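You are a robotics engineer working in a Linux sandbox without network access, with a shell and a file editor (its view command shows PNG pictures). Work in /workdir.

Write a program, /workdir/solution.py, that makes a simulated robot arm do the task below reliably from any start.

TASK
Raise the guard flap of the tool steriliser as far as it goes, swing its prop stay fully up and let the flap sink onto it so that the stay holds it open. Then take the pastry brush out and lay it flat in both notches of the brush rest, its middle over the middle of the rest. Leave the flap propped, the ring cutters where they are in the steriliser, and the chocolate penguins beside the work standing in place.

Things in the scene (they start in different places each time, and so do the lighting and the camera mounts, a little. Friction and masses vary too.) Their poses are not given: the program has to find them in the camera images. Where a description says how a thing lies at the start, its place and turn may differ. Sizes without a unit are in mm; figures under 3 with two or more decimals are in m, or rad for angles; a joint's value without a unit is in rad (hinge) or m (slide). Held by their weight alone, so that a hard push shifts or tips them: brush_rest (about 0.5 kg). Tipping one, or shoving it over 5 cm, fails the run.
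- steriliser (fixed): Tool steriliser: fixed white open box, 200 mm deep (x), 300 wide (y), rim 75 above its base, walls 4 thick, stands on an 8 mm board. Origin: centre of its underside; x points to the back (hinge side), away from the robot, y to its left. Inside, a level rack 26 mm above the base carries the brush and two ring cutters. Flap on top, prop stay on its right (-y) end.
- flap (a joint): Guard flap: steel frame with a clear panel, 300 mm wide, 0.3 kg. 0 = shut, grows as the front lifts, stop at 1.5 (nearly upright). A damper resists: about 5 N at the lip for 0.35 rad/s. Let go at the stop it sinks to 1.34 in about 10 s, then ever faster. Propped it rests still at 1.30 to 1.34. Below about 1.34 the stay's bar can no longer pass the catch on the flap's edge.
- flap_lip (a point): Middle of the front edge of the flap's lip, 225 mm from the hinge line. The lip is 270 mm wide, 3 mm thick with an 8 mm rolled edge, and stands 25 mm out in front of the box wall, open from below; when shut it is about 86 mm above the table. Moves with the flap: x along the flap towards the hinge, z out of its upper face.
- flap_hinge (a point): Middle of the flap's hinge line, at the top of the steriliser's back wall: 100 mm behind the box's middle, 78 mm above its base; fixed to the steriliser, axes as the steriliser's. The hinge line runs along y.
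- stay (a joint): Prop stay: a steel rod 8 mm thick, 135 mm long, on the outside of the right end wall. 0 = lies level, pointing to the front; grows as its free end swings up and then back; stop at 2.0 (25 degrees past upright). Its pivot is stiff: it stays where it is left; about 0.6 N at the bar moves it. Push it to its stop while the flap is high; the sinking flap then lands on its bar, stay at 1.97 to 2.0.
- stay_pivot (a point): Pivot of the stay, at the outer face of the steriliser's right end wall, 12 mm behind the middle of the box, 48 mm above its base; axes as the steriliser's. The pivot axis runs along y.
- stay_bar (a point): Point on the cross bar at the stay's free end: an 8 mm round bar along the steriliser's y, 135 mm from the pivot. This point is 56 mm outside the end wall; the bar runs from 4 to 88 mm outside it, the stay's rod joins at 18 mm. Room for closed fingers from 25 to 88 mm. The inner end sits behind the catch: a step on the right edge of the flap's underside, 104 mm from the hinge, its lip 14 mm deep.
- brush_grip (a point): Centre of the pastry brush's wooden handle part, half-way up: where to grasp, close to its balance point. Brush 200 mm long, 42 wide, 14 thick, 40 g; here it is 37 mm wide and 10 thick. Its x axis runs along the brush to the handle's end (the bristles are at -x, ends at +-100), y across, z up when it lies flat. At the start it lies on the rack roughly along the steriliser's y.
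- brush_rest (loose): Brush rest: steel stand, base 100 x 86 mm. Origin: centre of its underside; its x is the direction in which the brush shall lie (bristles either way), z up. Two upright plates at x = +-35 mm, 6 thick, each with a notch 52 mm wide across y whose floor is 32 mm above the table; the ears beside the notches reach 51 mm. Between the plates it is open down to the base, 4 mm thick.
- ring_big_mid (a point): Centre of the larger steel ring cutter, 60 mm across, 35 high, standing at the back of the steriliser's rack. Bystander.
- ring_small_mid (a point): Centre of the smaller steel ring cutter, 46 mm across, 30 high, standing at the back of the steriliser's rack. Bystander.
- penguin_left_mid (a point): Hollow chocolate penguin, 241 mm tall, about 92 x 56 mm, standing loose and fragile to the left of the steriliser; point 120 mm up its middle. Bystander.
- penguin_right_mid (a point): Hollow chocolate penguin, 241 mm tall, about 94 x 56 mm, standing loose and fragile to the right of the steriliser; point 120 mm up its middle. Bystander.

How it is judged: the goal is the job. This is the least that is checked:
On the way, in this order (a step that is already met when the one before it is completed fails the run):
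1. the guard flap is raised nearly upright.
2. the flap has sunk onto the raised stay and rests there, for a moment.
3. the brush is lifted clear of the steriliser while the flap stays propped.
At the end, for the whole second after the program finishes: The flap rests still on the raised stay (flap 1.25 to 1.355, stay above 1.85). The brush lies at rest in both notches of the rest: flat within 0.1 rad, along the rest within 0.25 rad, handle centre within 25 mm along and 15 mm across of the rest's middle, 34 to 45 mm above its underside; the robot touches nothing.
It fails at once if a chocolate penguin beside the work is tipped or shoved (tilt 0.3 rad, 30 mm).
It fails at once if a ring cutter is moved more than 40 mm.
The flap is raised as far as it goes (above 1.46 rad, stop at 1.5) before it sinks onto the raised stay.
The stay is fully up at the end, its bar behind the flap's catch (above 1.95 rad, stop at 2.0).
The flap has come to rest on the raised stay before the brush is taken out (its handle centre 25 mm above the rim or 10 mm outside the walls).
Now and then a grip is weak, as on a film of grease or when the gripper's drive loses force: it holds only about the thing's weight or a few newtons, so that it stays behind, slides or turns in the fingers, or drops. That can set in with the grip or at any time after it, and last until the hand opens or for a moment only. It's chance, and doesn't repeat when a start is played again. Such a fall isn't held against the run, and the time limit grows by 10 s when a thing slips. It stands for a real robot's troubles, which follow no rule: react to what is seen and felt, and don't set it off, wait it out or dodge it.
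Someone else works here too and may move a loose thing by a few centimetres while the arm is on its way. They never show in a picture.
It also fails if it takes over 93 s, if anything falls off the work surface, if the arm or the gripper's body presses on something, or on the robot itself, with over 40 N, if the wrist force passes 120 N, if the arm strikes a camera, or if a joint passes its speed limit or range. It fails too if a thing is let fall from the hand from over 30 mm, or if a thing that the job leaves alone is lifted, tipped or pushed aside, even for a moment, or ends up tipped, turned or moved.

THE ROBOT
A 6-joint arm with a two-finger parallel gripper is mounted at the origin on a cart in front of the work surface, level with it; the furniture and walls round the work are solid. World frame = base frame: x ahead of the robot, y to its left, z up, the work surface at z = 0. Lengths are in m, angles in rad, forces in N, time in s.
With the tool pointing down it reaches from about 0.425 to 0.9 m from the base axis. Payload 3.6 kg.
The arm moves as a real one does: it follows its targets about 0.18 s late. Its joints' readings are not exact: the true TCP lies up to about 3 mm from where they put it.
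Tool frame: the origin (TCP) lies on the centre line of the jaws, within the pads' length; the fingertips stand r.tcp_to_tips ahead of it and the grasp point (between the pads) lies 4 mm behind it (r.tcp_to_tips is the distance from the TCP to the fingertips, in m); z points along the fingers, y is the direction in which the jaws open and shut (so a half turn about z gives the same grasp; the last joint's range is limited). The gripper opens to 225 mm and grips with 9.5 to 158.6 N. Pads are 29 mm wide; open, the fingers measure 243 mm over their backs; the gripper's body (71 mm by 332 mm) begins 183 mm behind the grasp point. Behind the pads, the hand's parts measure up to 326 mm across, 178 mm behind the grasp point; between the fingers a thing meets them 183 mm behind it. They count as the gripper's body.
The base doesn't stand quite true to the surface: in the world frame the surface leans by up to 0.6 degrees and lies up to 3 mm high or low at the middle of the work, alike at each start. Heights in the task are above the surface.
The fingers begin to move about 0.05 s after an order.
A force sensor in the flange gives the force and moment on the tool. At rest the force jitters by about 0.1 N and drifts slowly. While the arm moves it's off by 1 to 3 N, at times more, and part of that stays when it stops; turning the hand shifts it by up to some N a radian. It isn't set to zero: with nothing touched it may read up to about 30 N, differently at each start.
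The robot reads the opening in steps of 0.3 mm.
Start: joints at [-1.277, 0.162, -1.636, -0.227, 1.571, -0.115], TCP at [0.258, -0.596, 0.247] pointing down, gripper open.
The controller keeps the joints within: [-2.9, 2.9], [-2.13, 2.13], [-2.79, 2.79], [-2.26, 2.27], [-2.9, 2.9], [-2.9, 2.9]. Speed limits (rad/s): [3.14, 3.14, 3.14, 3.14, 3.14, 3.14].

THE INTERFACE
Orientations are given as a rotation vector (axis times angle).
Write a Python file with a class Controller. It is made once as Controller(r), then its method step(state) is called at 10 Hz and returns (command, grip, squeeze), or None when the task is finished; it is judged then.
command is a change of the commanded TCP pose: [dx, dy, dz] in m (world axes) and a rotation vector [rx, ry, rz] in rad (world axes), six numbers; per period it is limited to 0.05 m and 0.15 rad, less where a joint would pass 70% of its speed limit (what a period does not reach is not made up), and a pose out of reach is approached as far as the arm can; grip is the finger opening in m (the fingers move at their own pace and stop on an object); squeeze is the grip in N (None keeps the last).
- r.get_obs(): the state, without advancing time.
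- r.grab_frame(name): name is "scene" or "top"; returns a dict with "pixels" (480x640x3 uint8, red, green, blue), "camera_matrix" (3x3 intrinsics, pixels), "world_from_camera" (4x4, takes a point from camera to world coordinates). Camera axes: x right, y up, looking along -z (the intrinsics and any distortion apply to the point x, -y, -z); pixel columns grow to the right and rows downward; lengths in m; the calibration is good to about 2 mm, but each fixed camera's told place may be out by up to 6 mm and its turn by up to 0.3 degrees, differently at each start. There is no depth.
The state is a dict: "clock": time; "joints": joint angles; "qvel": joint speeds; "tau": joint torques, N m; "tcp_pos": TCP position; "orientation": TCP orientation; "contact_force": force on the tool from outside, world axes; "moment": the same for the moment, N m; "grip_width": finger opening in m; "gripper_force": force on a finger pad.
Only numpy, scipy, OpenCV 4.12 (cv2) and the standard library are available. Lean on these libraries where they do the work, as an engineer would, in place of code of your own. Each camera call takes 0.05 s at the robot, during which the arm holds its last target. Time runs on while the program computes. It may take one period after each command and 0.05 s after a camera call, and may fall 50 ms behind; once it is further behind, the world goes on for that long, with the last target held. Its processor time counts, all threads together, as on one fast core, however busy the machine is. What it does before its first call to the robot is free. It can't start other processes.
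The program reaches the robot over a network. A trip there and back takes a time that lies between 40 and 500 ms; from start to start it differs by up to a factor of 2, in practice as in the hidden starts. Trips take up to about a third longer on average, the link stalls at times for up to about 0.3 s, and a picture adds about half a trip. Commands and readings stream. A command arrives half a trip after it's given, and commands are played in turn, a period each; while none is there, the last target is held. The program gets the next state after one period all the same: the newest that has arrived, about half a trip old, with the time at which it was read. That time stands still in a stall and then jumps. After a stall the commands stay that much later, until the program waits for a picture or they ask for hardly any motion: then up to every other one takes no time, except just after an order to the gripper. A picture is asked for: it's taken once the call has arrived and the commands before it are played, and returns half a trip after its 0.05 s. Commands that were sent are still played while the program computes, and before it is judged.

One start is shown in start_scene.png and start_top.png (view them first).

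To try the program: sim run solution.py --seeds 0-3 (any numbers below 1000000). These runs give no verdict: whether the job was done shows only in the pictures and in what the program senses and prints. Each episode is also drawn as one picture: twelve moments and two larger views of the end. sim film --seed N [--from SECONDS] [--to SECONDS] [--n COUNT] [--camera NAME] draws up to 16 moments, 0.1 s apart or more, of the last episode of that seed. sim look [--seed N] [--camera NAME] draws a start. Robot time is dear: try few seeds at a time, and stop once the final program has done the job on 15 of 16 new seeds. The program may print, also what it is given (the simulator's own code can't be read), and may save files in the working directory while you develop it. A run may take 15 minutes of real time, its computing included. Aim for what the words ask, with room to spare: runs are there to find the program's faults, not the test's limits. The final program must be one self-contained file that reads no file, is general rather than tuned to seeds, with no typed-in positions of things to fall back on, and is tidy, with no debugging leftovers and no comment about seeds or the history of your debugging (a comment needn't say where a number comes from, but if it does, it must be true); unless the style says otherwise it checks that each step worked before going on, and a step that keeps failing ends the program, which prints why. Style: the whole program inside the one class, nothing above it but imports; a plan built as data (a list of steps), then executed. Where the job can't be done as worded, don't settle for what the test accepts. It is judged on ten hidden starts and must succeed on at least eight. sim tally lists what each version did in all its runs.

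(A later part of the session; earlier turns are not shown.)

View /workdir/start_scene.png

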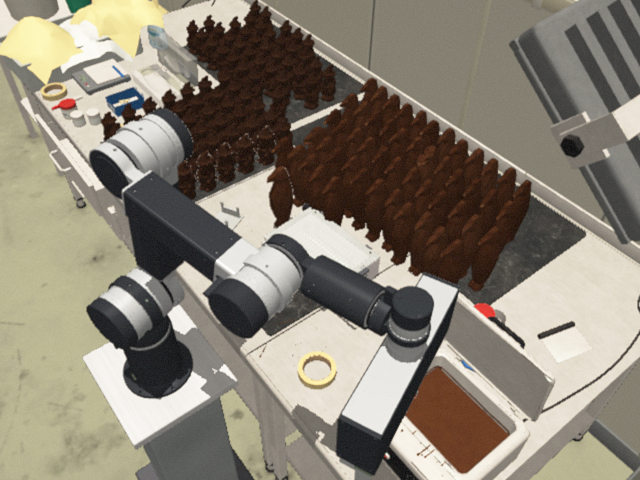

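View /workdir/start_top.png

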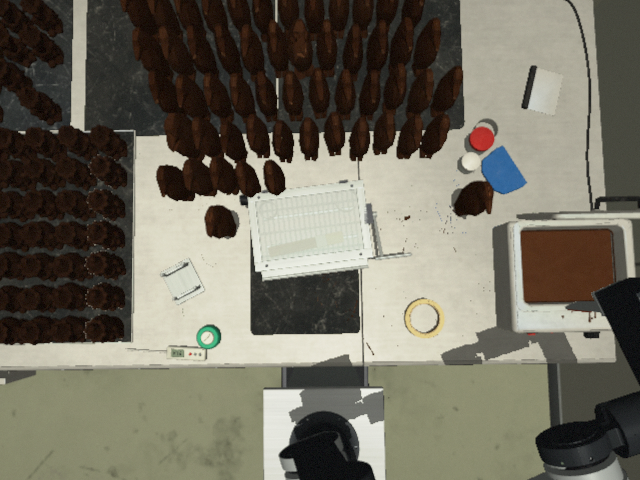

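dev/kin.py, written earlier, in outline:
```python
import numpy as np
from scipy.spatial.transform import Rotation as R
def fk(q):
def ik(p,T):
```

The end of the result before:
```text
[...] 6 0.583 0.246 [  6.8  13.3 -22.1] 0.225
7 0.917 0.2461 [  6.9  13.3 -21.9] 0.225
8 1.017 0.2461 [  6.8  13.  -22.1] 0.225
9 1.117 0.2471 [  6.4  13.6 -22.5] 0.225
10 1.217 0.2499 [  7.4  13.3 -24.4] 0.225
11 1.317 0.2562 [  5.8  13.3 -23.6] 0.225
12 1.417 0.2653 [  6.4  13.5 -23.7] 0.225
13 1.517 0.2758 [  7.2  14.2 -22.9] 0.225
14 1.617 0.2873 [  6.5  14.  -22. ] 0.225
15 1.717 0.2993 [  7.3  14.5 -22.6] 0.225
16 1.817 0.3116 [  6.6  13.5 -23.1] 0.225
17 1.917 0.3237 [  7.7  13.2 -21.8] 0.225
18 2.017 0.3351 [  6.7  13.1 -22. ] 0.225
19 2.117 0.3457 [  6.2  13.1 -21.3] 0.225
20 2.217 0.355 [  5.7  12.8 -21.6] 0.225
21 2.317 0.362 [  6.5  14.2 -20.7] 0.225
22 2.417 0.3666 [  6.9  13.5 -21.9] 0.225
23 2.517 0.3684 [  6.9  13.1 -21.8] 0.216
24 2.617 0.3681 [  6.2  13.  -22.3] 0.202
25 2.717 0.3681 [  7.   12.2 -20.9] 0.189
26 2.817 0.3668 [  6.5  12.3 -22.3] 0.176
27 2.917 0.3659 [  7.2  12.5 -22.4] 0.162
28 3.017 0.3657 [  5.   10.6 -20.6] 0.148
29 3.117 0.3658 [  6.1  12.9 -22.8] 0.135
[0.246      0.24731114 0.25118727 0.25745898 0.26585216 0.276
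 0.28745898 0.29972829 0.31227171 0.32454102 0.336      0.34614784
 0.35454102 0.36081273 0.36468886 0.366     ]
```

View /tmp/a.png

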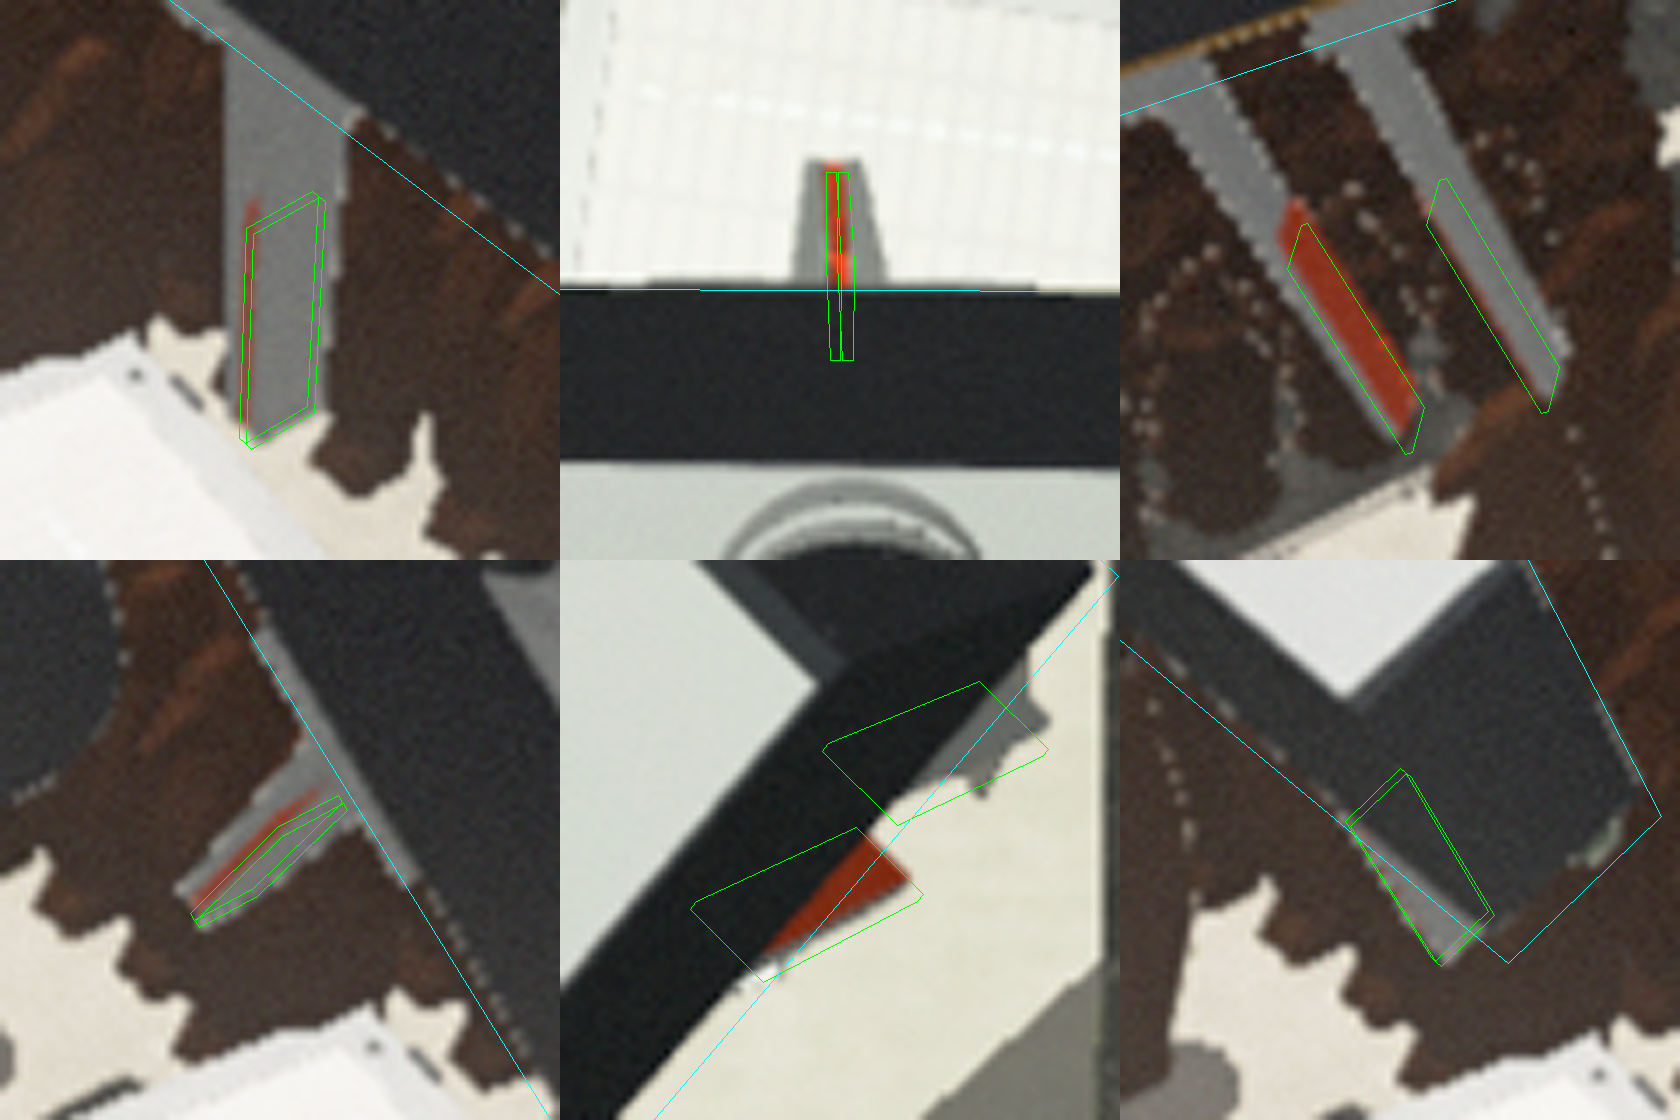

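```bash
cd /workdir; cat > dev/calpose.py <<'E'
import sys;sys.path.insert(0,'dev')
from kin import *
import pickle,itertools
np.set_printoptions(precision=2,suppress=True,linewidth=150)
log,fr=pickle.load(open('data/probe.pkl','rb'))
C=[fr[0][k]['world_from_camera'][:3,3] for k in (0,1)]
def orient(yaw,pitch,lean): return (R.from_euler('z',yaw)*R.from_euler('y',-pitch)*R.from_euler('x',lean)).as_matrix()@np.array([[0,-1,0],[-1,0,0],[0,0,-1.]])
def hit(P,c,lo,hi):
    d=c-P
    with np.errstate(all='ignore'): a=(lo-P)/d;b=(hi-P)/d
    t0=np.minimum(a,b).max(1);t1=np.maximum(a,b).min(1);return ((t0<t1)&(t1>0)).any()
def segd(p,c,a,b):
    A=p+np.linspace(0,.7,40)[:,None]*(c-p);B=a+np.linspace(0,1,8)[:,None]*(b-a);return np.linalg.norm(A[:,None]-B,axis=2).min()
def vis(p,T,w,c,q):
    cl=T.T@(c-p);sg=-np.sign(cl[1]);P=np.array([[x,sg*w/2,z] for x in(-.0145,.0145) for z in(-.09,-.04,.008)])
    m=.012
    if hit(P,cl,np.array([-.036-m,-.166-m,-.33]),np.array([.036+m,.166+m,-.187+m])):return 0
    y=np.sort([-sg*(w/2-.005),-sg*(w/2+.025)])
    if hit(P,cl,np.array([-.02,y[0],-.19]),np.array([.02,y[1],.013])):return 0
    s,e,j4,wr=fk(q)[2];lat=np.array([np.sin(q[0]),-np.cos(q[0]),0])
    pm=p-.045*T[:,2]+sg*w/2*T[:,1]
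    if segd(pm,c,j4,wr)<.1 or segd(pm,c,j4,j4+lat*.12)<.13 or segd(pm,c,e+lat*.1,j4+lat*.1)<.11:return 0
    return abs(cl[1])/np.linalg.norm(cl)
if __name__=='__main__':
  for p in ([0.5,-0.15,0.2],[0.5,0.0,0.2],[0.5,0.3,0.31]):
    p=np.array(p);res=[]
    for yaw,pi,le in itertools.product(np.arange(-1.5,1.6,.3),np.arange(-.6,.7,.2),np.arange(-.8,.9,.2)):
        T=orient(yaw,pi,le);q=ik(p,T)
        if not(q[2]>-2.55 and abs(q[3])<2.1 and abs(q[5])<2.7):continue
        v=[vis(p,T,.12,c,q) for c in C];res.append((min(v),yaw,pi,le,*v,*q))
    print(p);print(np.array(sorted(res)[::-1][:14]))
E
python3 dev/calpose.py
```

```text
[ 0.5  -0.15  0.2 ]
[[ 0.58  0.3  -0.6  -0.8   0.58  0.88  0.14  0.16 -1.97 -0.11  0.69  1.36]
 [ 0.54  0.6  -0.6  -0.8   0.54  0.95  0.18  0.07 -2.38 -0.76  0.62  0.94]
 [ 0.45  0.   -0.4  -0.8   0.45  0.69  0.08  0.2  -1.82  0.03  0.8   1.67]
 [ 0.41  0.3  -0.4  -0.8   0.41  0.81  0.13  0.06 -2.18 -0.45  0.72  1.33]
 [ 0.37  0.6  -0.4  -0.8   0.37  0.88  0.13  0.06 -2.53 -1.15  0.7   0.87]
 [ 0.33  0.9  -0.4   0.8   0.33  0.91 -0.39  0.82 -0.58  1.04  1.51  0.48]
 [ 0.3   1.2   0.2   0.8   0.3   0.47 -0.48  0.71 -0.77  0.91  1.63 -0.22]
 [ 0.27  0.   -0.2  -0.8   0.27  0.57  0.09  0.09 -2.04 -0.27  0.79  1.69]
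 [ 0.22  0.3  -0.2  -0.8   0.22  0.7   0.11  0.01 -2.38 -0.82  0.75  1.29]
 [ 0.2  -0.3   0.6  -0.8   0.47  0.2   0.18  0.1  -2.51 -1.07  0.61  2.29]
 [ 0.14  0.9  -0.2   0.8   0.14  0.8  -0.45  0.73 -0.74  0.92  1.59  0.3 ]
 [ 0.13  0.    0.2  -0.8   0.13  0.28  0.11  0.01 -2.47 -1.    0.76  1.72]
 [ 0.11 -0.3   0.   -0.8   0.11  0.26  0.06  0.13 -1.92 -0.13  0.84  2.07]
 [ 0.1   1.2  -0.2   0.8   0.1   0.77 -0.35  0.73 -0.74  0.91  1.45  0.16]]
[0.5 0.  0.2]
[[ 0.61  0.6  -0.6  -0.8   0.61  0.95  0.45  0.11 -2.02 -0.1   0.69  1.38]
 [ 0.45  0.3  -0.4  -0.8   0.45  0.79  0.39  0.15 -1.87  0.03  0.81  1.68]
 [ 0.44  0.6  -0.4  -0.8   0.44  0.89  0.44  0.01 -2.22 -0.43  0.72  1.34]
 [ 0.4   1.2  -0.4   0.8   0.4   0.91 -0.1   0.74 -0.74  0.96  1.5   0.48]
 [ 0.28  1.5   0.4   0.8   0.4   0.28 -0.26  0.68 -0.85  0.91  1.71 -0.42]
 [ 0.27  0.   -0.2  -0.6   0.27  0.54  0.24  0.11 -1.81  0.    1.04  1.84]
 [ 0.27  0.   -0.2  -0.8   0.27  0.54  0.34  0.19 -1.77  0.11  0.89  2.  ]
 [ 0.26  0.3  -0.2  -0.8   0.26  0.69  0.39  0.04 -2.09 -0.26  0.79  1.7 ]
 [ 0.25  0.6  -0.2  -0.8   0.25  0.79  0.42 -0.05 -2.42 -0.79  0.75  1.31]
 [ 0.23  0.9  -0.2   0.8   0.23  0.83 -0.27  0.6  -0.97  0.81  1.72  0.42]
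 [ 0.22 -0.3   0.6  -0.6   0.5   0.22  0.42 -0.05 -2.4  -0.75  0.75  2.49]
 [ 0.13  0.3   0.2  -0.8   0.13  0.41  0.42 -0.04 -2.51 -0.97  0.75  1.74]
 [ 0.13  0.    0.2  -0.6   0.13  0.26  0.3  -0.1  -2.28 -0.59  0.94  1.94]
 [ 0.13  0.    0.2  -0.8   0.13  0.26  0.4   0.   -2.18 -0.39  0.78  2.15]]
[0.5  0.3  0.31]
[[ 0.71  0.6  -0.6  -0.8   0.71  0.93  0.82  0.63 -0.76  0.94  0.91  1.8 ]
 [ 0.56  0.6  -0.4  -0.8   0.56  0.89  0.83  0.42 -1.1   0.64  0.88  1.85]
 [ 0.51  0.3  -0.4  -0.8   0.51  0.76  0.76  0.68 -0.6   1.01  1.02  2.07]
 [ 0.43  0.9  -0.2  -0.8   0.43  0.89  0.89  0.07 -1.78 -0.09  0.77  1.55]
 [ 0.43  0.9  -0.2  -0.6   0.43  0.89  0.79  0.06 -1.69 -0.05  0.95  1.44]
 [ 0.39  0.6  -0.2  -0.6   0.39  0.82  0.76  0.21 -1.39  0.27  1.01  1.76]
 [ 0.39  0.6  -0.2  -0.8   0.39  0.82  0.85  0.26 -1.39  0.35  0.85  1.9 ]
 [ 0.39  0.6  -0.2  -0.4   0.39  0.82  0.66  0.18 -1.38  0.24  1.18  1.63]
 [ 0.34  0.3  -0.2  -0.8   0.34  0.68  0.79  0.48 -0.97  0.71  0.96  2.16]
 [ 0.27  0.   -0.2  -0.8   0.27  0.49  0.71  0.73 -0.47  1.07  1.1   2.37]
 [ 0.26  1.2   0.   -0.8   0.26  0.79  0.86 -0.09 -2.32 -1.    0.83  1.1 ]
 [ 0.25  0.6   0.6  -0.4   0.38  0.25  0.7  -0.15 -2.47 -1.31  1.12  1.66]
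 [ 0.25  0.6   0.6  -0.6   0.38  0.25  0.85 -0.07 -2.41 -1.2   0.85  1.84]
 [ 0.25  0.6   0.6  -0.8   0.38  0.25  0.95 -0.01 -2.31 -0.95  0.63  2.07]]
```

```bash
cd /workdir; cat > dev/s1.py <<'E'
import itertools, pickle, os, time
import cv2
import numpy as np
from scipy import ndimage
from scipy.optimize import least_squares
from scipy.spatial.transform import Rotation, Slerp
np.set_printoptions(precision=4,suppress=True,linewidth=150)
class Controller:
    SCREWS=np.array([[.088,.12,.081],[.088,-.12,.081],[-.088,.12,.081],[-.088,-.12,.081]])
    def __init__(s,r):
        s.r=r; s.log=[]; s.fr=[]; s.g=s.run(); s.w=.225; s.sq=10; s.tag=''; s.fix=np.zeros(3)
    def step(s,st):
        s.st=st
        try:
            c=next(s.g); s.log.append(dict(st,cmd=s.p.copy(),tag=s.tag)); return c
        except StopIteration:
            pickle.dump((s.log,s.fr),open('data/s1_%d.pkl'%int(s.fr[0]['top']['world_from_camera'][0,3]*1e6),'wb')); print(int(s.fr[0]['top']['world_from_camera'][0,3]*1e6));return None
    def hold(s,n):
        for _ in range(n): yield np.zeros(6),s.w,s.sq
    def snap(s,n=5):
        yield from s.hold(n)
        s.fr.append(dict(top=s.r.grab_frame('top'),scene=s.r.grab_frame('scene'),st=s.r.get_obs(),tag=s.tag))
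    def proj(s,cam,P):
        T=cam['world_from_camera'];c=(np.asarray(P)-T[:3,3])@T[:3,:3]*[1,-1,-1];u=c@cam['camera_matrix'].T
        return u[...,:2]/u[...,2:]
    def unproj(s,cam,uv,z):
        T=cam['world_from_camera'];d=np.c_[uv,np.ones(len(uv))]@np.linalg.inv(cam['camera_matrix']).T*[1,-1,-1]@T[:3,:3].T
        return T[:3,3]+d*((z-T[2,3])/d[:,2])[:,None]
    def find(s,cam):
        g=cv2.cvtColor(cam['pixels'],cv2.COLOR_RGB2GRAY).astype(np.float32)
        bh=np.min([cv2.morphologyEx(g,cv2.MORPH_CLOSE,k.astype(np.uint8)) for k in (np.ones((1,5)),np.ones((5,1)),np.eye(5),np.eye(5)[::-1])],0)
        b=cv2.GaussianBlur((bh-g)/(bh+40),(0,0),0.8)
        pk=(b==ndimage.maximum_filter(b,5))&(b>0.05)&(cv2.blur(g,(7,7))>70);v,u=np.nonzero(pk);P=s.unproj(cam,np.c_[u,v],0.089)[:,:2];w=np.minimum(b[v,u],.15)
        best=(0,)
        for i,j in itertools.permutations(range(len(P)),2):
            d=P[i]-P[j]
            if abs(np.hypot(*d)-.24)<.007 and d[1]>.2 and abs(P[i,1]-.12)<.15 and .4<P[i,0]<.75:
                yaw=np.arctan2(-d[0],d[1]);Rm=np.array([[np.cos(yaw),-np.sin(yaw)],[np.sin(yaw),np.cos(yaw)]])
                for sg in (1,-1):
                    c=(P[i]+P[j])/2+sg*.088*Rm[:,0];D=np.linalg.norm((c+s.SCREWS[:,:2]@Rm.T)[:,None]-P,axis=2)
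                    sc=(w*np.exp(-(D/.006)**2)).max(1).sum()
                    if sc>best[0]: best=(sc,c,yaw)
        return np.r_[best[1],.008],best[2]
    def hand(s,yaw,pitch,lean):
        return Rotation.from_euler('ZYX',[yaw,-pitch,lean])*Rotation.from_matrix([[0,1,0],[1,0,0],[0,0,-1.]])
    def go(s,poses,v=.25,w=.8,limit=25,ramp=.4):
        P=np.array([s.p]+[p for p,_ in poses]);Q=Rotation.concatenate([s.R]+[q for _,q in poses])
        c=np.r_[0,np.cumsum(np.maximum(np.linalg.norm(np.diff(P,axis=0),axis=1)/v,(Q[1:]*Q[:-1].inv()).magnitude()/w)+1e-6)]
        n=max(int(np.ceil(c[-1]*10)),1);k=max(int(ramp*10),1)
        t=np.linspace(0,c[-1],n+1)[1:];t=np.r_[np.zeros(k-1),t,np.full(k-1,c[-1])]
        Pp=np.c_[[np.interp(t,c,P[:,i]) for i in range(3)]].T;Qq=Slerp(c,Q)(t)
        f0=s.st['contact_force']
        for i in range(len(t)-k+1):
            if np.linalg.norm(s.st['contact_force']-f0)>limit: print('guard',s.tag,s.st['clock'],s.st['contact_force']-f0);return False
            p=Pp[i:i+k].mean(0);q=Qq[i:i+k].mean()
            c_=np.r_[p-s.p,(q*s.R.inv()).as_rotvec()];s.p,s.R=p,q
            yield c_,s.w,s.sq
        return True
    def run(s):
        s.p=np.array(s.st['tcp_pos']); s.R=Rotation.from_rotvec(s.st['orientation'])
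        yield from s.snap(0)
        o,yaw=s.find(s.fr[0]['top']);print(o,yaw);Y=Rotation.from_euler('z',yaw);W=lambda p:o+Y.apply(p)
        H=s.hand(yaw,.5,.72);s.w=.09;s.tag='go'
        ok=yield from s.go([(s.p+[0.02,0.02,.1],s.R),(W([-.13,-.12,.3]),s.hand(yaw,.2,.5)),(W([-.15,-.09,.14]),H)],.3,.9)
        if not ok: return
        yield from s.snap()
        cam=s.fr[-1]['top'];st=s.fr[-1]['st'];Rm=Rotation.from_rotvec(st['orientation'])
        pc=st['tcp_pos']+Rm.apply([0,-st['grip_width']/2-.001,-.042]);u=s.proj(cam,pc);im=cam['pixels'].astype(float)
        red=(im[...,0]-im[...,1])>45;lab,n=ndimage.label(red);cs=np.array(ndimage.center_of_mass(red,lab,range(1,n+1)))[:,::-1];ar=ndimage.sum(red,lab,range(1,n+1))
        i=np.argmax(ar*(np.linalg.norm(cs-u,axis=1)<10));d=pc-s.unproj(cam,cs[i:i+1],pc[2])[0];print('fix',d,ar[i])
        if np.linalg.norm(d)>.015: return
        o=o+d
        s.w=0.0
        yield from s.hold(4)
        def lip(th):
            rel=min(0,np.pi/2-.5-th)
            e=np.array([.1-.223*np.cos(th),-.09,.078+.223*np.sin(th)])
            L=np.interp(th,[0,.7],[.022,.008])
            return W(e)+H.apply([0,-.014+.02*np.sin(rel),L]),H
        p0=lip(-.06)[0];s.tag='in'
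        ok=yield from s.go([(p0+Y.apply([-.03,0,.01]),H),(p0,H)],.12,limit=10)
        if not ok: return
        yield from s.hold(2);s.tag='lift'
        ok=yield from s.go([lip(t) for t in np.linspace(0,1.42,30)],.08,limit=25)
        if not ok: return
        s.tag='creep';yield from s.hold(3)
        ok=yield from s.go([lip(t) for t in np.linspace(1.43,1.58,5)],.015,limit=7,ramp=.1)
        s.tag='back'
        def bar(ph):
            Hh=s.hand(yaw,np.interp(ph,[.6,1.8],[.5,.1]),np.interp(ph,[.6,1.8],[.72,.4]))
            return W([.012-.135*np.cos(ph),-.213,.048+.135*np.sin(ph)])+Hh.apply([0,-.014,.008]),Hh
        p0=bar(-.1)[0]
        yield from s.go([(s.p+Y.apply([-.02,0,0]),H)],.1,limit=100,ramp=.1)
        ok=yield from s.go([(p0+Y.apply([-.03,0,.12]),H),(p0+Y.apply([-.03,0,.01]),H),(p0,H)],.3,limit=25)
        if not ok: return
        s.tag='swing';yield from s.hold(2)
        ok=yield from s.go([bar(t) for t in np.linspace(0,1.88,30)],.13,limit=20)
        if not ok: return
        s.tag='creep2';yield from s.hold(3)
        ok=yield from s.go([bar(t) for t in np.linspace(1.89,2.12,5)],.015,limit=6,ramp=.1)
        s.tag='back2'
        yield from s.go([(s.p+Y.apply([-.03,0,.01]),s.R)],.1,limit=100,ramp=.1)
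        s.w=.12
        yield from s.go([(W([-.12,-.2,.22]),s.hand(yaw+.8,0,.2))],.25)
        yield from s.snap()
        yield from s.go([(np.array([.46,0,.32]),s.hand(.6,-.1,-.2)),(np.array([.5,.28,.32]),s.hand(.6,-.35,-.65))],.3)
        yield from s.snap()
        yield from s.snap(20)
        s.w=.225
        yield from s.go([(np.array([.47,.1,.32]),s.hand(yaw+1.2,0,0)),(W([-.04,0,.25]),s.hand(yaw+np.pi/2,0,0)),(W([-.04,0,.1]),s.hand(yaw+np.pi/2,0,0))],.25)
        yield from s.snap()
E
python3 - <<'E'
import sys;sys.path.insert(0,'/workdir/dev')
from kin import *
from s1 import Controller
c=Controller(None)
for p,a in [([.42,-.12,.05],(0,.5,.72)),([.40,-.1,.05],(.14,.5,.72)),([.40,-.1,.05],(-.14,.5,.72)),([.40,-.05,.05],(.14,.5,.72)),([.39,-.22,.03],(-.14,.5,.72)),([.5,.28,.32],(.6,-.35,-.65)),([.5,0,.04],(1.57,0,0)),([.45,.35,.04],(.5,0,0)),([.44,-.14,.3],(0,.2,.5)),([.46,0,.32],(.6,-.1,-.2))]:
    print(p,a,ik(np.array(p),c.hand(*a).as_matrix()).round(2))
E
```

```text
[0.42, -0.12, 0.05] (0, 0.5, 0.72) [-1.08  0.12 -2.39 -0.38  2.25 -3.04]
[0.4, -0.1, 0.05] (0.14, 0.5, 0.72) [-1.05  0.12 -2.33 -0.25  2.19  3.13]
[0.4, -0.1, 0.05] (-0.14, 0.5, 0.72) [-1.15  0.   -2.58 -0.5   2.29 -2.96]
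[0.4, -0.05, 0.05] (0.14, 0.5, 0.72) [-0.99  0.05 -2.44 -0.33  2.23 -3.09]
[0.39, -0.22, 0.03] (-0.14, 0.5, 0.72) [-1.27  0.23 -2.31 -0.38  2.23 -3.09]
[0.5, 0.28, 0.32] (0.6, -0.35, -0.65) [ 0.75  0.31 -1.2   0.51  0.98 -1.4 ]
[0.5, 0, 0.04] (1.57, 0, 0) [-0.15  0.14 -2.41 -0.98  1.57  2.99]
[0.45, 0.35, 0.04] (0.5, 0, 0) [ 0.53  0.27 -2.22 -0.92  1.57 -1.54]
[0.44, -0.14, 0.3] (0, 0.2, 0.5) [-0.86 -0.21 -1.79  0.27  2.03 -2.55]
[0.46, 0, 0.32] (0.6, -0.1, -0.2) [ 0.02 -0.32 -1.9  -0.04  1.35 -2.17]
```

```bash
cd /workdir; sed -i 's/\[\[0,1,0\],\[1,0,0\],\[0,0,-1.\]\]/[[0,-1,0],[-1,0,0],[0,0,-1.]]/; s/\[0,-st\[.grip_width.\]\/2-.001,-.042\]/[0,st["grip_width"]\/2+.001,-.042]/; s/\[0,-.014+.02\*np.sin(rel),L\]/[0,.014-.02*np.sin(rel),L]/; s/\[0,-.014,.008\]/[0,.014,.008]/' dev/s1.py; sim run dev/s1.py --seeds 0
```

```text
seed 0: ran (30.47 s, 0.06 s of it while the program computed)
  peaks (forces smoothed over 0.04 s; joint_speed as a share of its limit): {'wrist_N': 56.18, 'joint_speed': 0.38}
  printed:
    [ 0.581  -0.0436  0.008 ] -0.13875978156422206
    fix [-0.0012  0.0022  0.    ] 284.0
    guard creep 11.9917 [-24.8341  -0.0909  12.0229]
    guard creep2 18.1917 [-14.5874   1.1699  10.3561]
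    410979
seed 0 drawn, picture: /workdir/pics/film_2_0.png
1 run
```

View /workdir/pics/film_2_0.png

```bash
cd /workdir; cat > dev/show.py <<'E'
import pickle,cv2,numpy as np,sys
np.set_printoptions(precision=4,suppress=True,linewidth=170)
log,fr=pickle.load(open(sys.argv[1],'rb'))
f0=None;tag=None
for l in log:
    if l['tag']!=tag: tag=l['tag'];f0=l['contact_force'] if tag in('lift','creep','swing','creep2','in') or f0 is None else f0;k=0
    k+=1
    if tag in('creep','creep2') or (tag in('back','back2') and k<7) or (tag in('lift','swing') and k%2): print(tag,round(l['clock'],2),l['tcp_pos'],((l['cmd']-l['tcp_pos'])*1000).round(1),(l['contact_force']-f0).round(1),round(l['grip_width'],4))
cv2.imwrite('/tmp/a.png',np.vstack([np.hstack([cv2.resize(f['top']['pixels'][130:370,100:500],None,fx=2,fy=2,interpolation=cv2.INTER_CUBIC),cv2.resize(f['scene']['pixels'][110:350,100:500],None,fx=2,fy=2,interpolation=cv2.INTER_CUBIC)]) for f in (fr[1],fr[2],fr[4],fr[5])])[...,::-1])
E
python3 dev/show.py data/s1_410979.pkl
```

View /tmp/a.png

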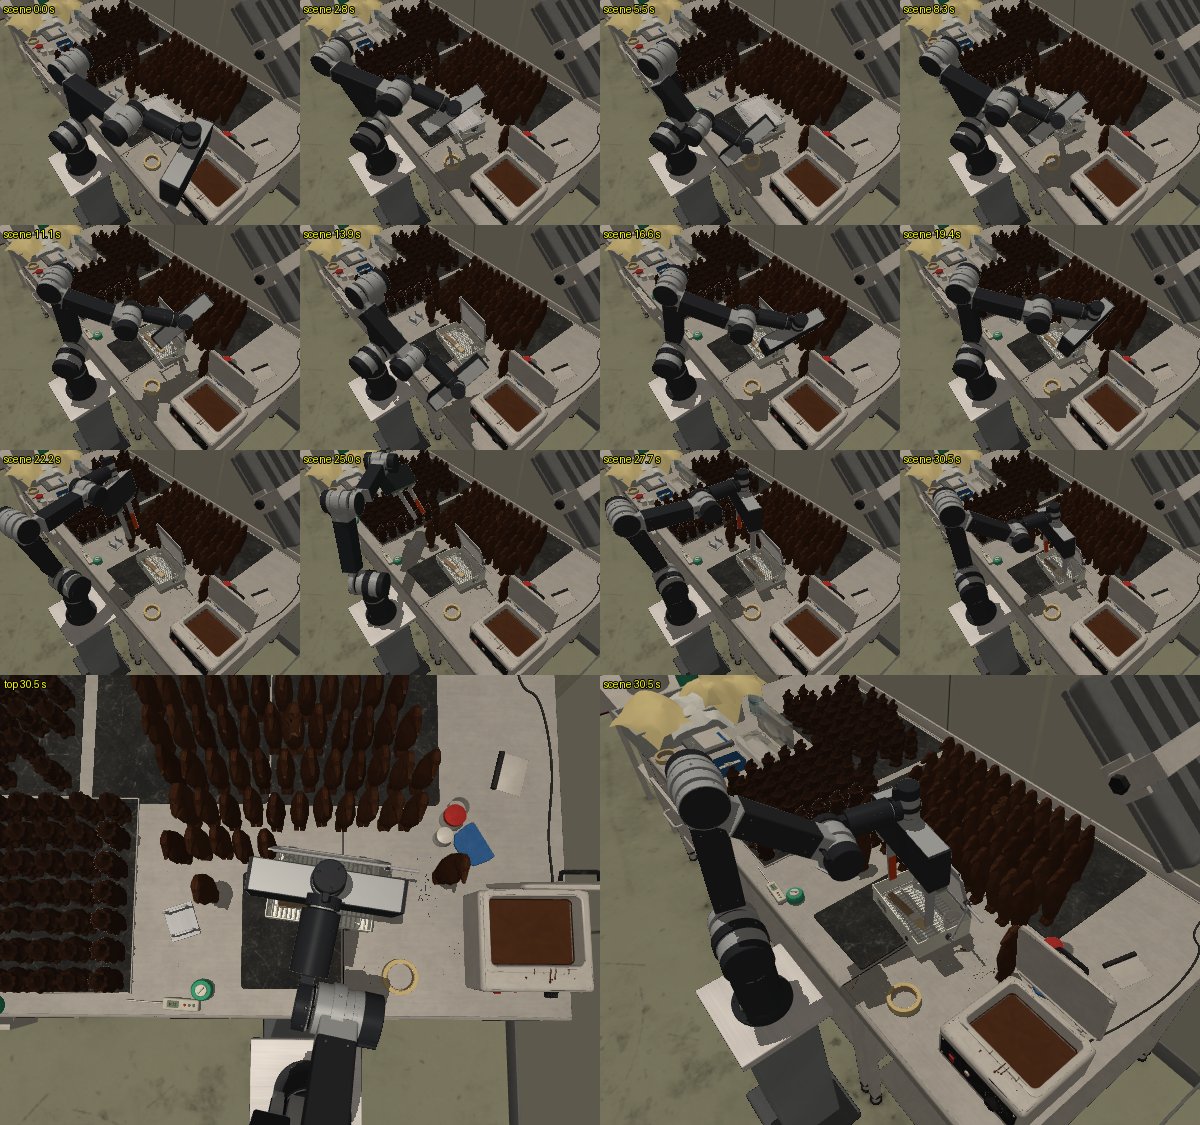

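```text
lift 5.79 [ 0.4412 -0.0994  0.052 ] [2.3 0.8 1.4] [0. 0. 0.] 0.0006
lift 5.99 [ 0.4426 -0.098   0.0516] [ 0.7 -0.7 11.6] [-0.2  1.  -0.3] 0.0006
lift 6.19 [ 0.442  -0.0964  0.0559] [ 1.2 -2.9 23. ] [-0.6  0.1 -1.5] 0.0006
lift 6.39 [ 0.4425 -0.0974  0.0694] [ 1.6 -3.  25.2] [-2.   0.3 -5.6] 0.0006
lift 6.59 [ 0.4428 -0.0979  0.0845] [ 3.  -3.6 25.6] [-2.4  2.3 -5.9] 0.0006
lift 6.79 [ 0.4438 -0.0991  0.0999] [ 4.7 -3.6 25.8] [-2.5  2.6 -5.3] 0.0006
lift 6.99 [ 0.4456 -0.1004  0.115 ] [ 6.6 -3.8 25.9] [-1.9  2.9 -4.6] 0.0006
lift 7.19 [ 0.4488 -0.1022  0.1308] [ 8.  -3.6 25. ] [-3.8  6.5 -3.8] 0.0006
lift 7.39 [ 0.4533 -0.104   0.1463] [ 9.1 -3.4 24.1] [-3.3  5.1 -3.3] 0.0006
lift 7.59 [ 0.4589 -0.1061  0.1618] [10.1 -3.1 22.8] [-2.9  4.7 -5.1] 0.0006
lift 7.79 [ 0.4654 -0.1084  0.1769] [11.  -2.8 21.4] [-2.6  4.7 -4.5] 0.0006
lift 7.99 [ 0.4725 -0.1105  0.1913] [12.3 -2.7 20.1] [-3.5  2.6 -4.9] 0.0006
lift 8.19 [ 0.4804 -0.1126  0.2049] [14.  -2.4 18.8] [-2.4  3.5 -4.7] 0.0006
lift 8.39 [ 0.4895 -0.1146  0.2191] [15.8 -1.9 15.9] [-2.4  1.6 -4.7] 0.0006
lift 8.59 [ 0.4997 -0.1163  0.2309] [17.2 -1.9 14.5] [-3.8  1.6 -4.2] 0.0006
lift 8.79 [ 0.5108 -0.1179  0.2412] [18.4 -2.  13.9] [-6.9  1.9  0.5] 0.0006
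lift 8.99 [ 0.5226 -0.1194  0.2512] [19.6 -2.3 12.6] [-6.9 -1.5  0.9] 0.0006
lift 9.19 [ 0.534  -0.1201  0.2596] [21.7 -3.5 11.9] [-4.9 -3.8 -1.6] 0.0006
lift 9.39 [ 0.547  -0.1217  0.2676] [22.9 -3.9 10.5] [-6.9 -2.7 -0.1] 0.0006
lift 9.59 [ 0.5609 -0.1237  0.2751] [23.5 -3.9  8.4] [-5.2 -2.7  1.2] 0.0006
lift 9.79 [ 0.5754 -0.1256  0.2813] [24.1 -4.1  6.3] [-6.3 -0.7  0.8] 0.0006
lift 9.99 [ 0.5903 -0.1276  0.2863] [22.6 -4.   4. ] [-7.6  0.6  1.7] 0.0006
lift 10.19 [ 0.605  -0.1295  0.29  ] [13.6 -2.9  1.2] [-5.5  0.5  2.7] 0.0006
creep 10.29 [ 0.611  -0.1305  0.2913] [ 7.6 -1.9 -0.1] [0. 0. 0.] 0.0006
creep 10.39 [ 0.6153 -0.1313  0.2918] [ 3.3 -1.1 -0.6] [ 1.7  1.3 -2. ] 0.0006
creep 10.49 [ 0.6175 -0.1318  0.2918] [ 1.2 -0.6 -0.6] [ 2.7  0.6 -2.5] 0.0006
creep 10.59 [ 0.6183 -0.1321  0.2919] [ 1.7 -0.5 -0.5] [ 3.   0.8 -2.6] 0.0006
creep 10.69 [ 0.6187 -0.1323  0.2919] [ 2.8 -0.5 -0.4] [ 3.1  0.5 -2.7] 0.0006
creep 10.79 [ 0.6192 -0.1325  0.292 ] [ 3.6 -0.5 -0.3] [ 1.9  0.5 -2.7] 0.0006
creep 10.89 [ 0.6203 -0.1327  0.292 ] [ 4.  -0.5 -0.3] [ 2.5  0.6 -2.3] 0.0006
creep 10.99 [ 0.6215 -0.1329  0.2921] [ 4.2 -0.4 -0.2] [ 2.2  1.  -2.8] 0.0006
creep 11.09 [ 0.6229 -0.1332  0.2922] [ 4.2 -0.4 -0.2] [ 2.3  0.4 -2.6] 0.0006
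creep 11.19 [ 0.6243 -0.1334  0.2922] [ 4.3 -0.3 -0.1] [ 1.8  0.8 -2.7] 0.0006
creep 11.29 [ 0.6256 -0.1337  0.2923] [ 4.3 -0.3 -0.1] [ 1.8  0.3 -2.5] 0.0006
creep 11.39 [ 0.627  -0.1339  0.2923] [ 4.4 -0.3 -0. ] [ 2.1  0.5 -2.3] 0.0006
creep 11.49 [ 0.6284 -0.1342  0.2924] [ 4.5 -0.2 -0. ] [ 2.1  0.7 -3. ] 0.0006
creep 11.59 [ 0.6298 -0.1343  0.2925] [ 4.4 -0.2 -0.1] [ 2.1  0.5 -2.3] 0.0006
creep 11.69 [ 0.6313 -0.1345  0.2927] [ 4.4 -0.2 -0.2] [ 2.  -0.4 -2. ] 0.0006
creep 11.79 [ 0.6328 -0.1347  0.2928] [ 4.3 -0.3 -0.3] [ 2.4 -0.2 -2.7] 0.0006
creep 11.89 [ 0.6342 -0.1349  0.2928] [ 4.3 -0.3 -0.3] [ 0.  -0.6 -1.8] 0.0006
back 11.99 [ 0.6351 -0.135   0.2926] [-3.2  0.8 -0.1] [-21.8   0.7   9.4] 0.0006
back 12.09 [ 0.6358 -0.1351  0.2925] [-10.5   1.8   0. ] [-45.5   2.   21.9] 0.0006
back 12.19 [ 0.6358 -0.1351  0.2925] [-17.1   2.7  -0. ] [-47.3   2.4  21.9] 0.0006
back 12.29 [ 0.6345 -0.135   0.2933] [-21.5   0.3  -4.3] [-5.8  3.  -8.6] 0.0006
back 12.39 [ 0.6309 -0.135   0.2952] [-29.3  -4.3 -13.3] [ 4.5  0.2 -1.8] 0.0006
back 12.49 [ 0.6238 -0.1343  0.2938] [-39.3 -12.  -22.5] [ 4.2  2.  -2.2] 0.0006
swing 14.09 [ 0.4043 -0.2296  0.0489] [ 16.2   0.7 -18.4] [0. 0. 0.] 0.0006
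swing 14.29 [ 0.4162 -0.2311  0.0352] [ 4.2  2.2 -1.6] [ 2.2 -0.3  0.4] 0.0006
swing 14.49 [ 0.4195 -0.2301  0.0329] [ 1.2  1.1 16.5] [ 1.6 -0.8  1.2] 0.0006
swing 14.69 [ 0.4187 -0.225   0.0379] [ 5.4 -4.4 36.3] [ 1.   0.6 -2. ] 0.0006
swing 14.89 [ 0.4212 -0.2268  0.059 ] [10.7 -3.7 39. ] [ 0.7 -1.3 -0.5] 0.0006
swing 15.09 [ 0.4267 -0.2278  0.0827] [17.1 -4.4 37.3] [0.2 0.5 0.5] 0.0006
swing 15.29 [ 0.4364 -0.2297  0.106 ] [22.8 -4.9 33.7] [ 0.   1.  -1.2] 0.0006
swing 15.49 [ 0.4522 -0.2325  0.129 ] [25.7 -5.1 27. ] [ 0.2 -1.7  1. ] 0.0006
swing 15.69 [ 0.4676 -0.2323  0.1462] [31.7 -8.5 22.5] [ 2.  -1.  -1.4] 0.0006
swing 15.89 [ 0.4871 -0.2353  0.161 ] [35.5 -9.2 15.9] [ 2.5 -0.2 -2.5] 0.0006
swing 16.09 [ 0.5097 -0.2394  0.175 ] [37.5 -8.9  5.5] [ 2.9  0.6 -0.7] 0.0006
swing 16.29 [ 0.5332 -0.2429  0.1815] [38.7 -9.2 -2.2] [ 3.1 -1.1 -1.6] 0.0006
swing 16.49 [ 0.5578 -0.2468  0.1833] [29.4 -7.6 -6.6] [ 3.3  1.  -2. ] 0.0006
creep2 16.69 [ 0.5794 -0.2509  0.1821] [10.8 -3.9 -6.2] [0. 0. 0.] 0.0006
creep2 16.79 [ 0.5856 -0.2527  0.18  ] [ 4.6 -2.1 -4.2] [ 1.4 -1.3 -0.6] 0.0006
creep2 16.89 [ 0.5885 -0.2537  0.1782] [ 1.7 -1.1 -2.3] [ 1.6 -1.7 -0.3] 0.0006
creep2 16.99 [ 0.5895 -0.2542  0.1771] [ 2.1 -0.8 -1.7] [ 0.4 -1.8 -0.4] 0.0006
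creep2 17.09 [ 0.5898 -0.2545  0.1766] [ 3.2 -0.7 -1.7] [ 0.2 -1.5  0.1] 0.0006
creep2 17.19 [ 0.5902 -0.2546  0.1762] [ 4.1 -0.8 -1.8] [ 0.  -1.6 -0.1] 0.0006
creep2 17.29 [ 0.591  -0.2545  0.1755] [ 4.7 -1.  -1.6] [-0.2 -1.9 -0.3] 0.0006
creep2 17.39 [ 0.5924 -0.2549  0.175 ] [ 4.7 -0.8 -1.6] [ 0.2 -1.5 -0.8] 0.0006
creep2 17.49 [ 0.5939 -0.2553  0.1747] [ 4.5 -0.6 -1.8] [-0.1 -1.4 -1.3] 0.0006
creep2 17.59 [ 0.5954 -0.2556  0.1742] [ 4.4 -0.5 -1.9] [-0.3 -1.  -1.4] 0.0006
creep2 17.69 [ 0.5968 -0.256   0.1737] [ 4.3 -0.4 -2. ] [-0.6 -1.1 -1.1] 0.0006
creep2 17.79 [ 0.5982 -0.2563  0.1732] [ 4.3 -0.2 -2. ] [-0.3 -1.2 -0.7] 0.0006
creep2 17.89 [ 0.5996 -0.2565  0.1727] [ 4.3 -0.2 -2.1] [ 0.1 -0.4 -0.8] 0.0006
creep2 17.99 [ 0.6008 -0.2568  0.1721] [ 4.3 -0.1 -2.1] [-0.2 -0.9 -0.6] 0.0006
creep2 18.09 [ 0.6022 -0.257   0.1715] [ 4.3 -0.  -2.2] [-1.2 -1.1  0.5] 0.0006
back2 18.19 [ 0.6029 -0.2572  0.1707] [-3.9  1.1  1.2] [-14.2  -0.6   9.9] 0.0006
back2 18.29 [ 0.6037 -0.2574  0.1703] [-12.1   2.4   4.1] [-24.1   1.8  19.1] 0.0006
back2 18.39 [ 0.6037 -0.2574  0.1703] [-19.5   3.5   6.6] [-23.5   1.9  18.9] 0.0006
back2 18.49 [ 0.602  -0.2569  0.1716] [-25.2   4.    7.8] [-0.  -0.9 -5.3] 0.0006
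back2 18.59 [ 0.5979 -0.2571  0.1756] [-24.4   4.9   4.9] [ 1.3 -1.7  0.9] 0.0006
back2 18.69 [ 0.5893 -0.2552  0.1779] [-22.3   4.3   4.8] [-0.4 -1.5 -1.5] 0.0006
```

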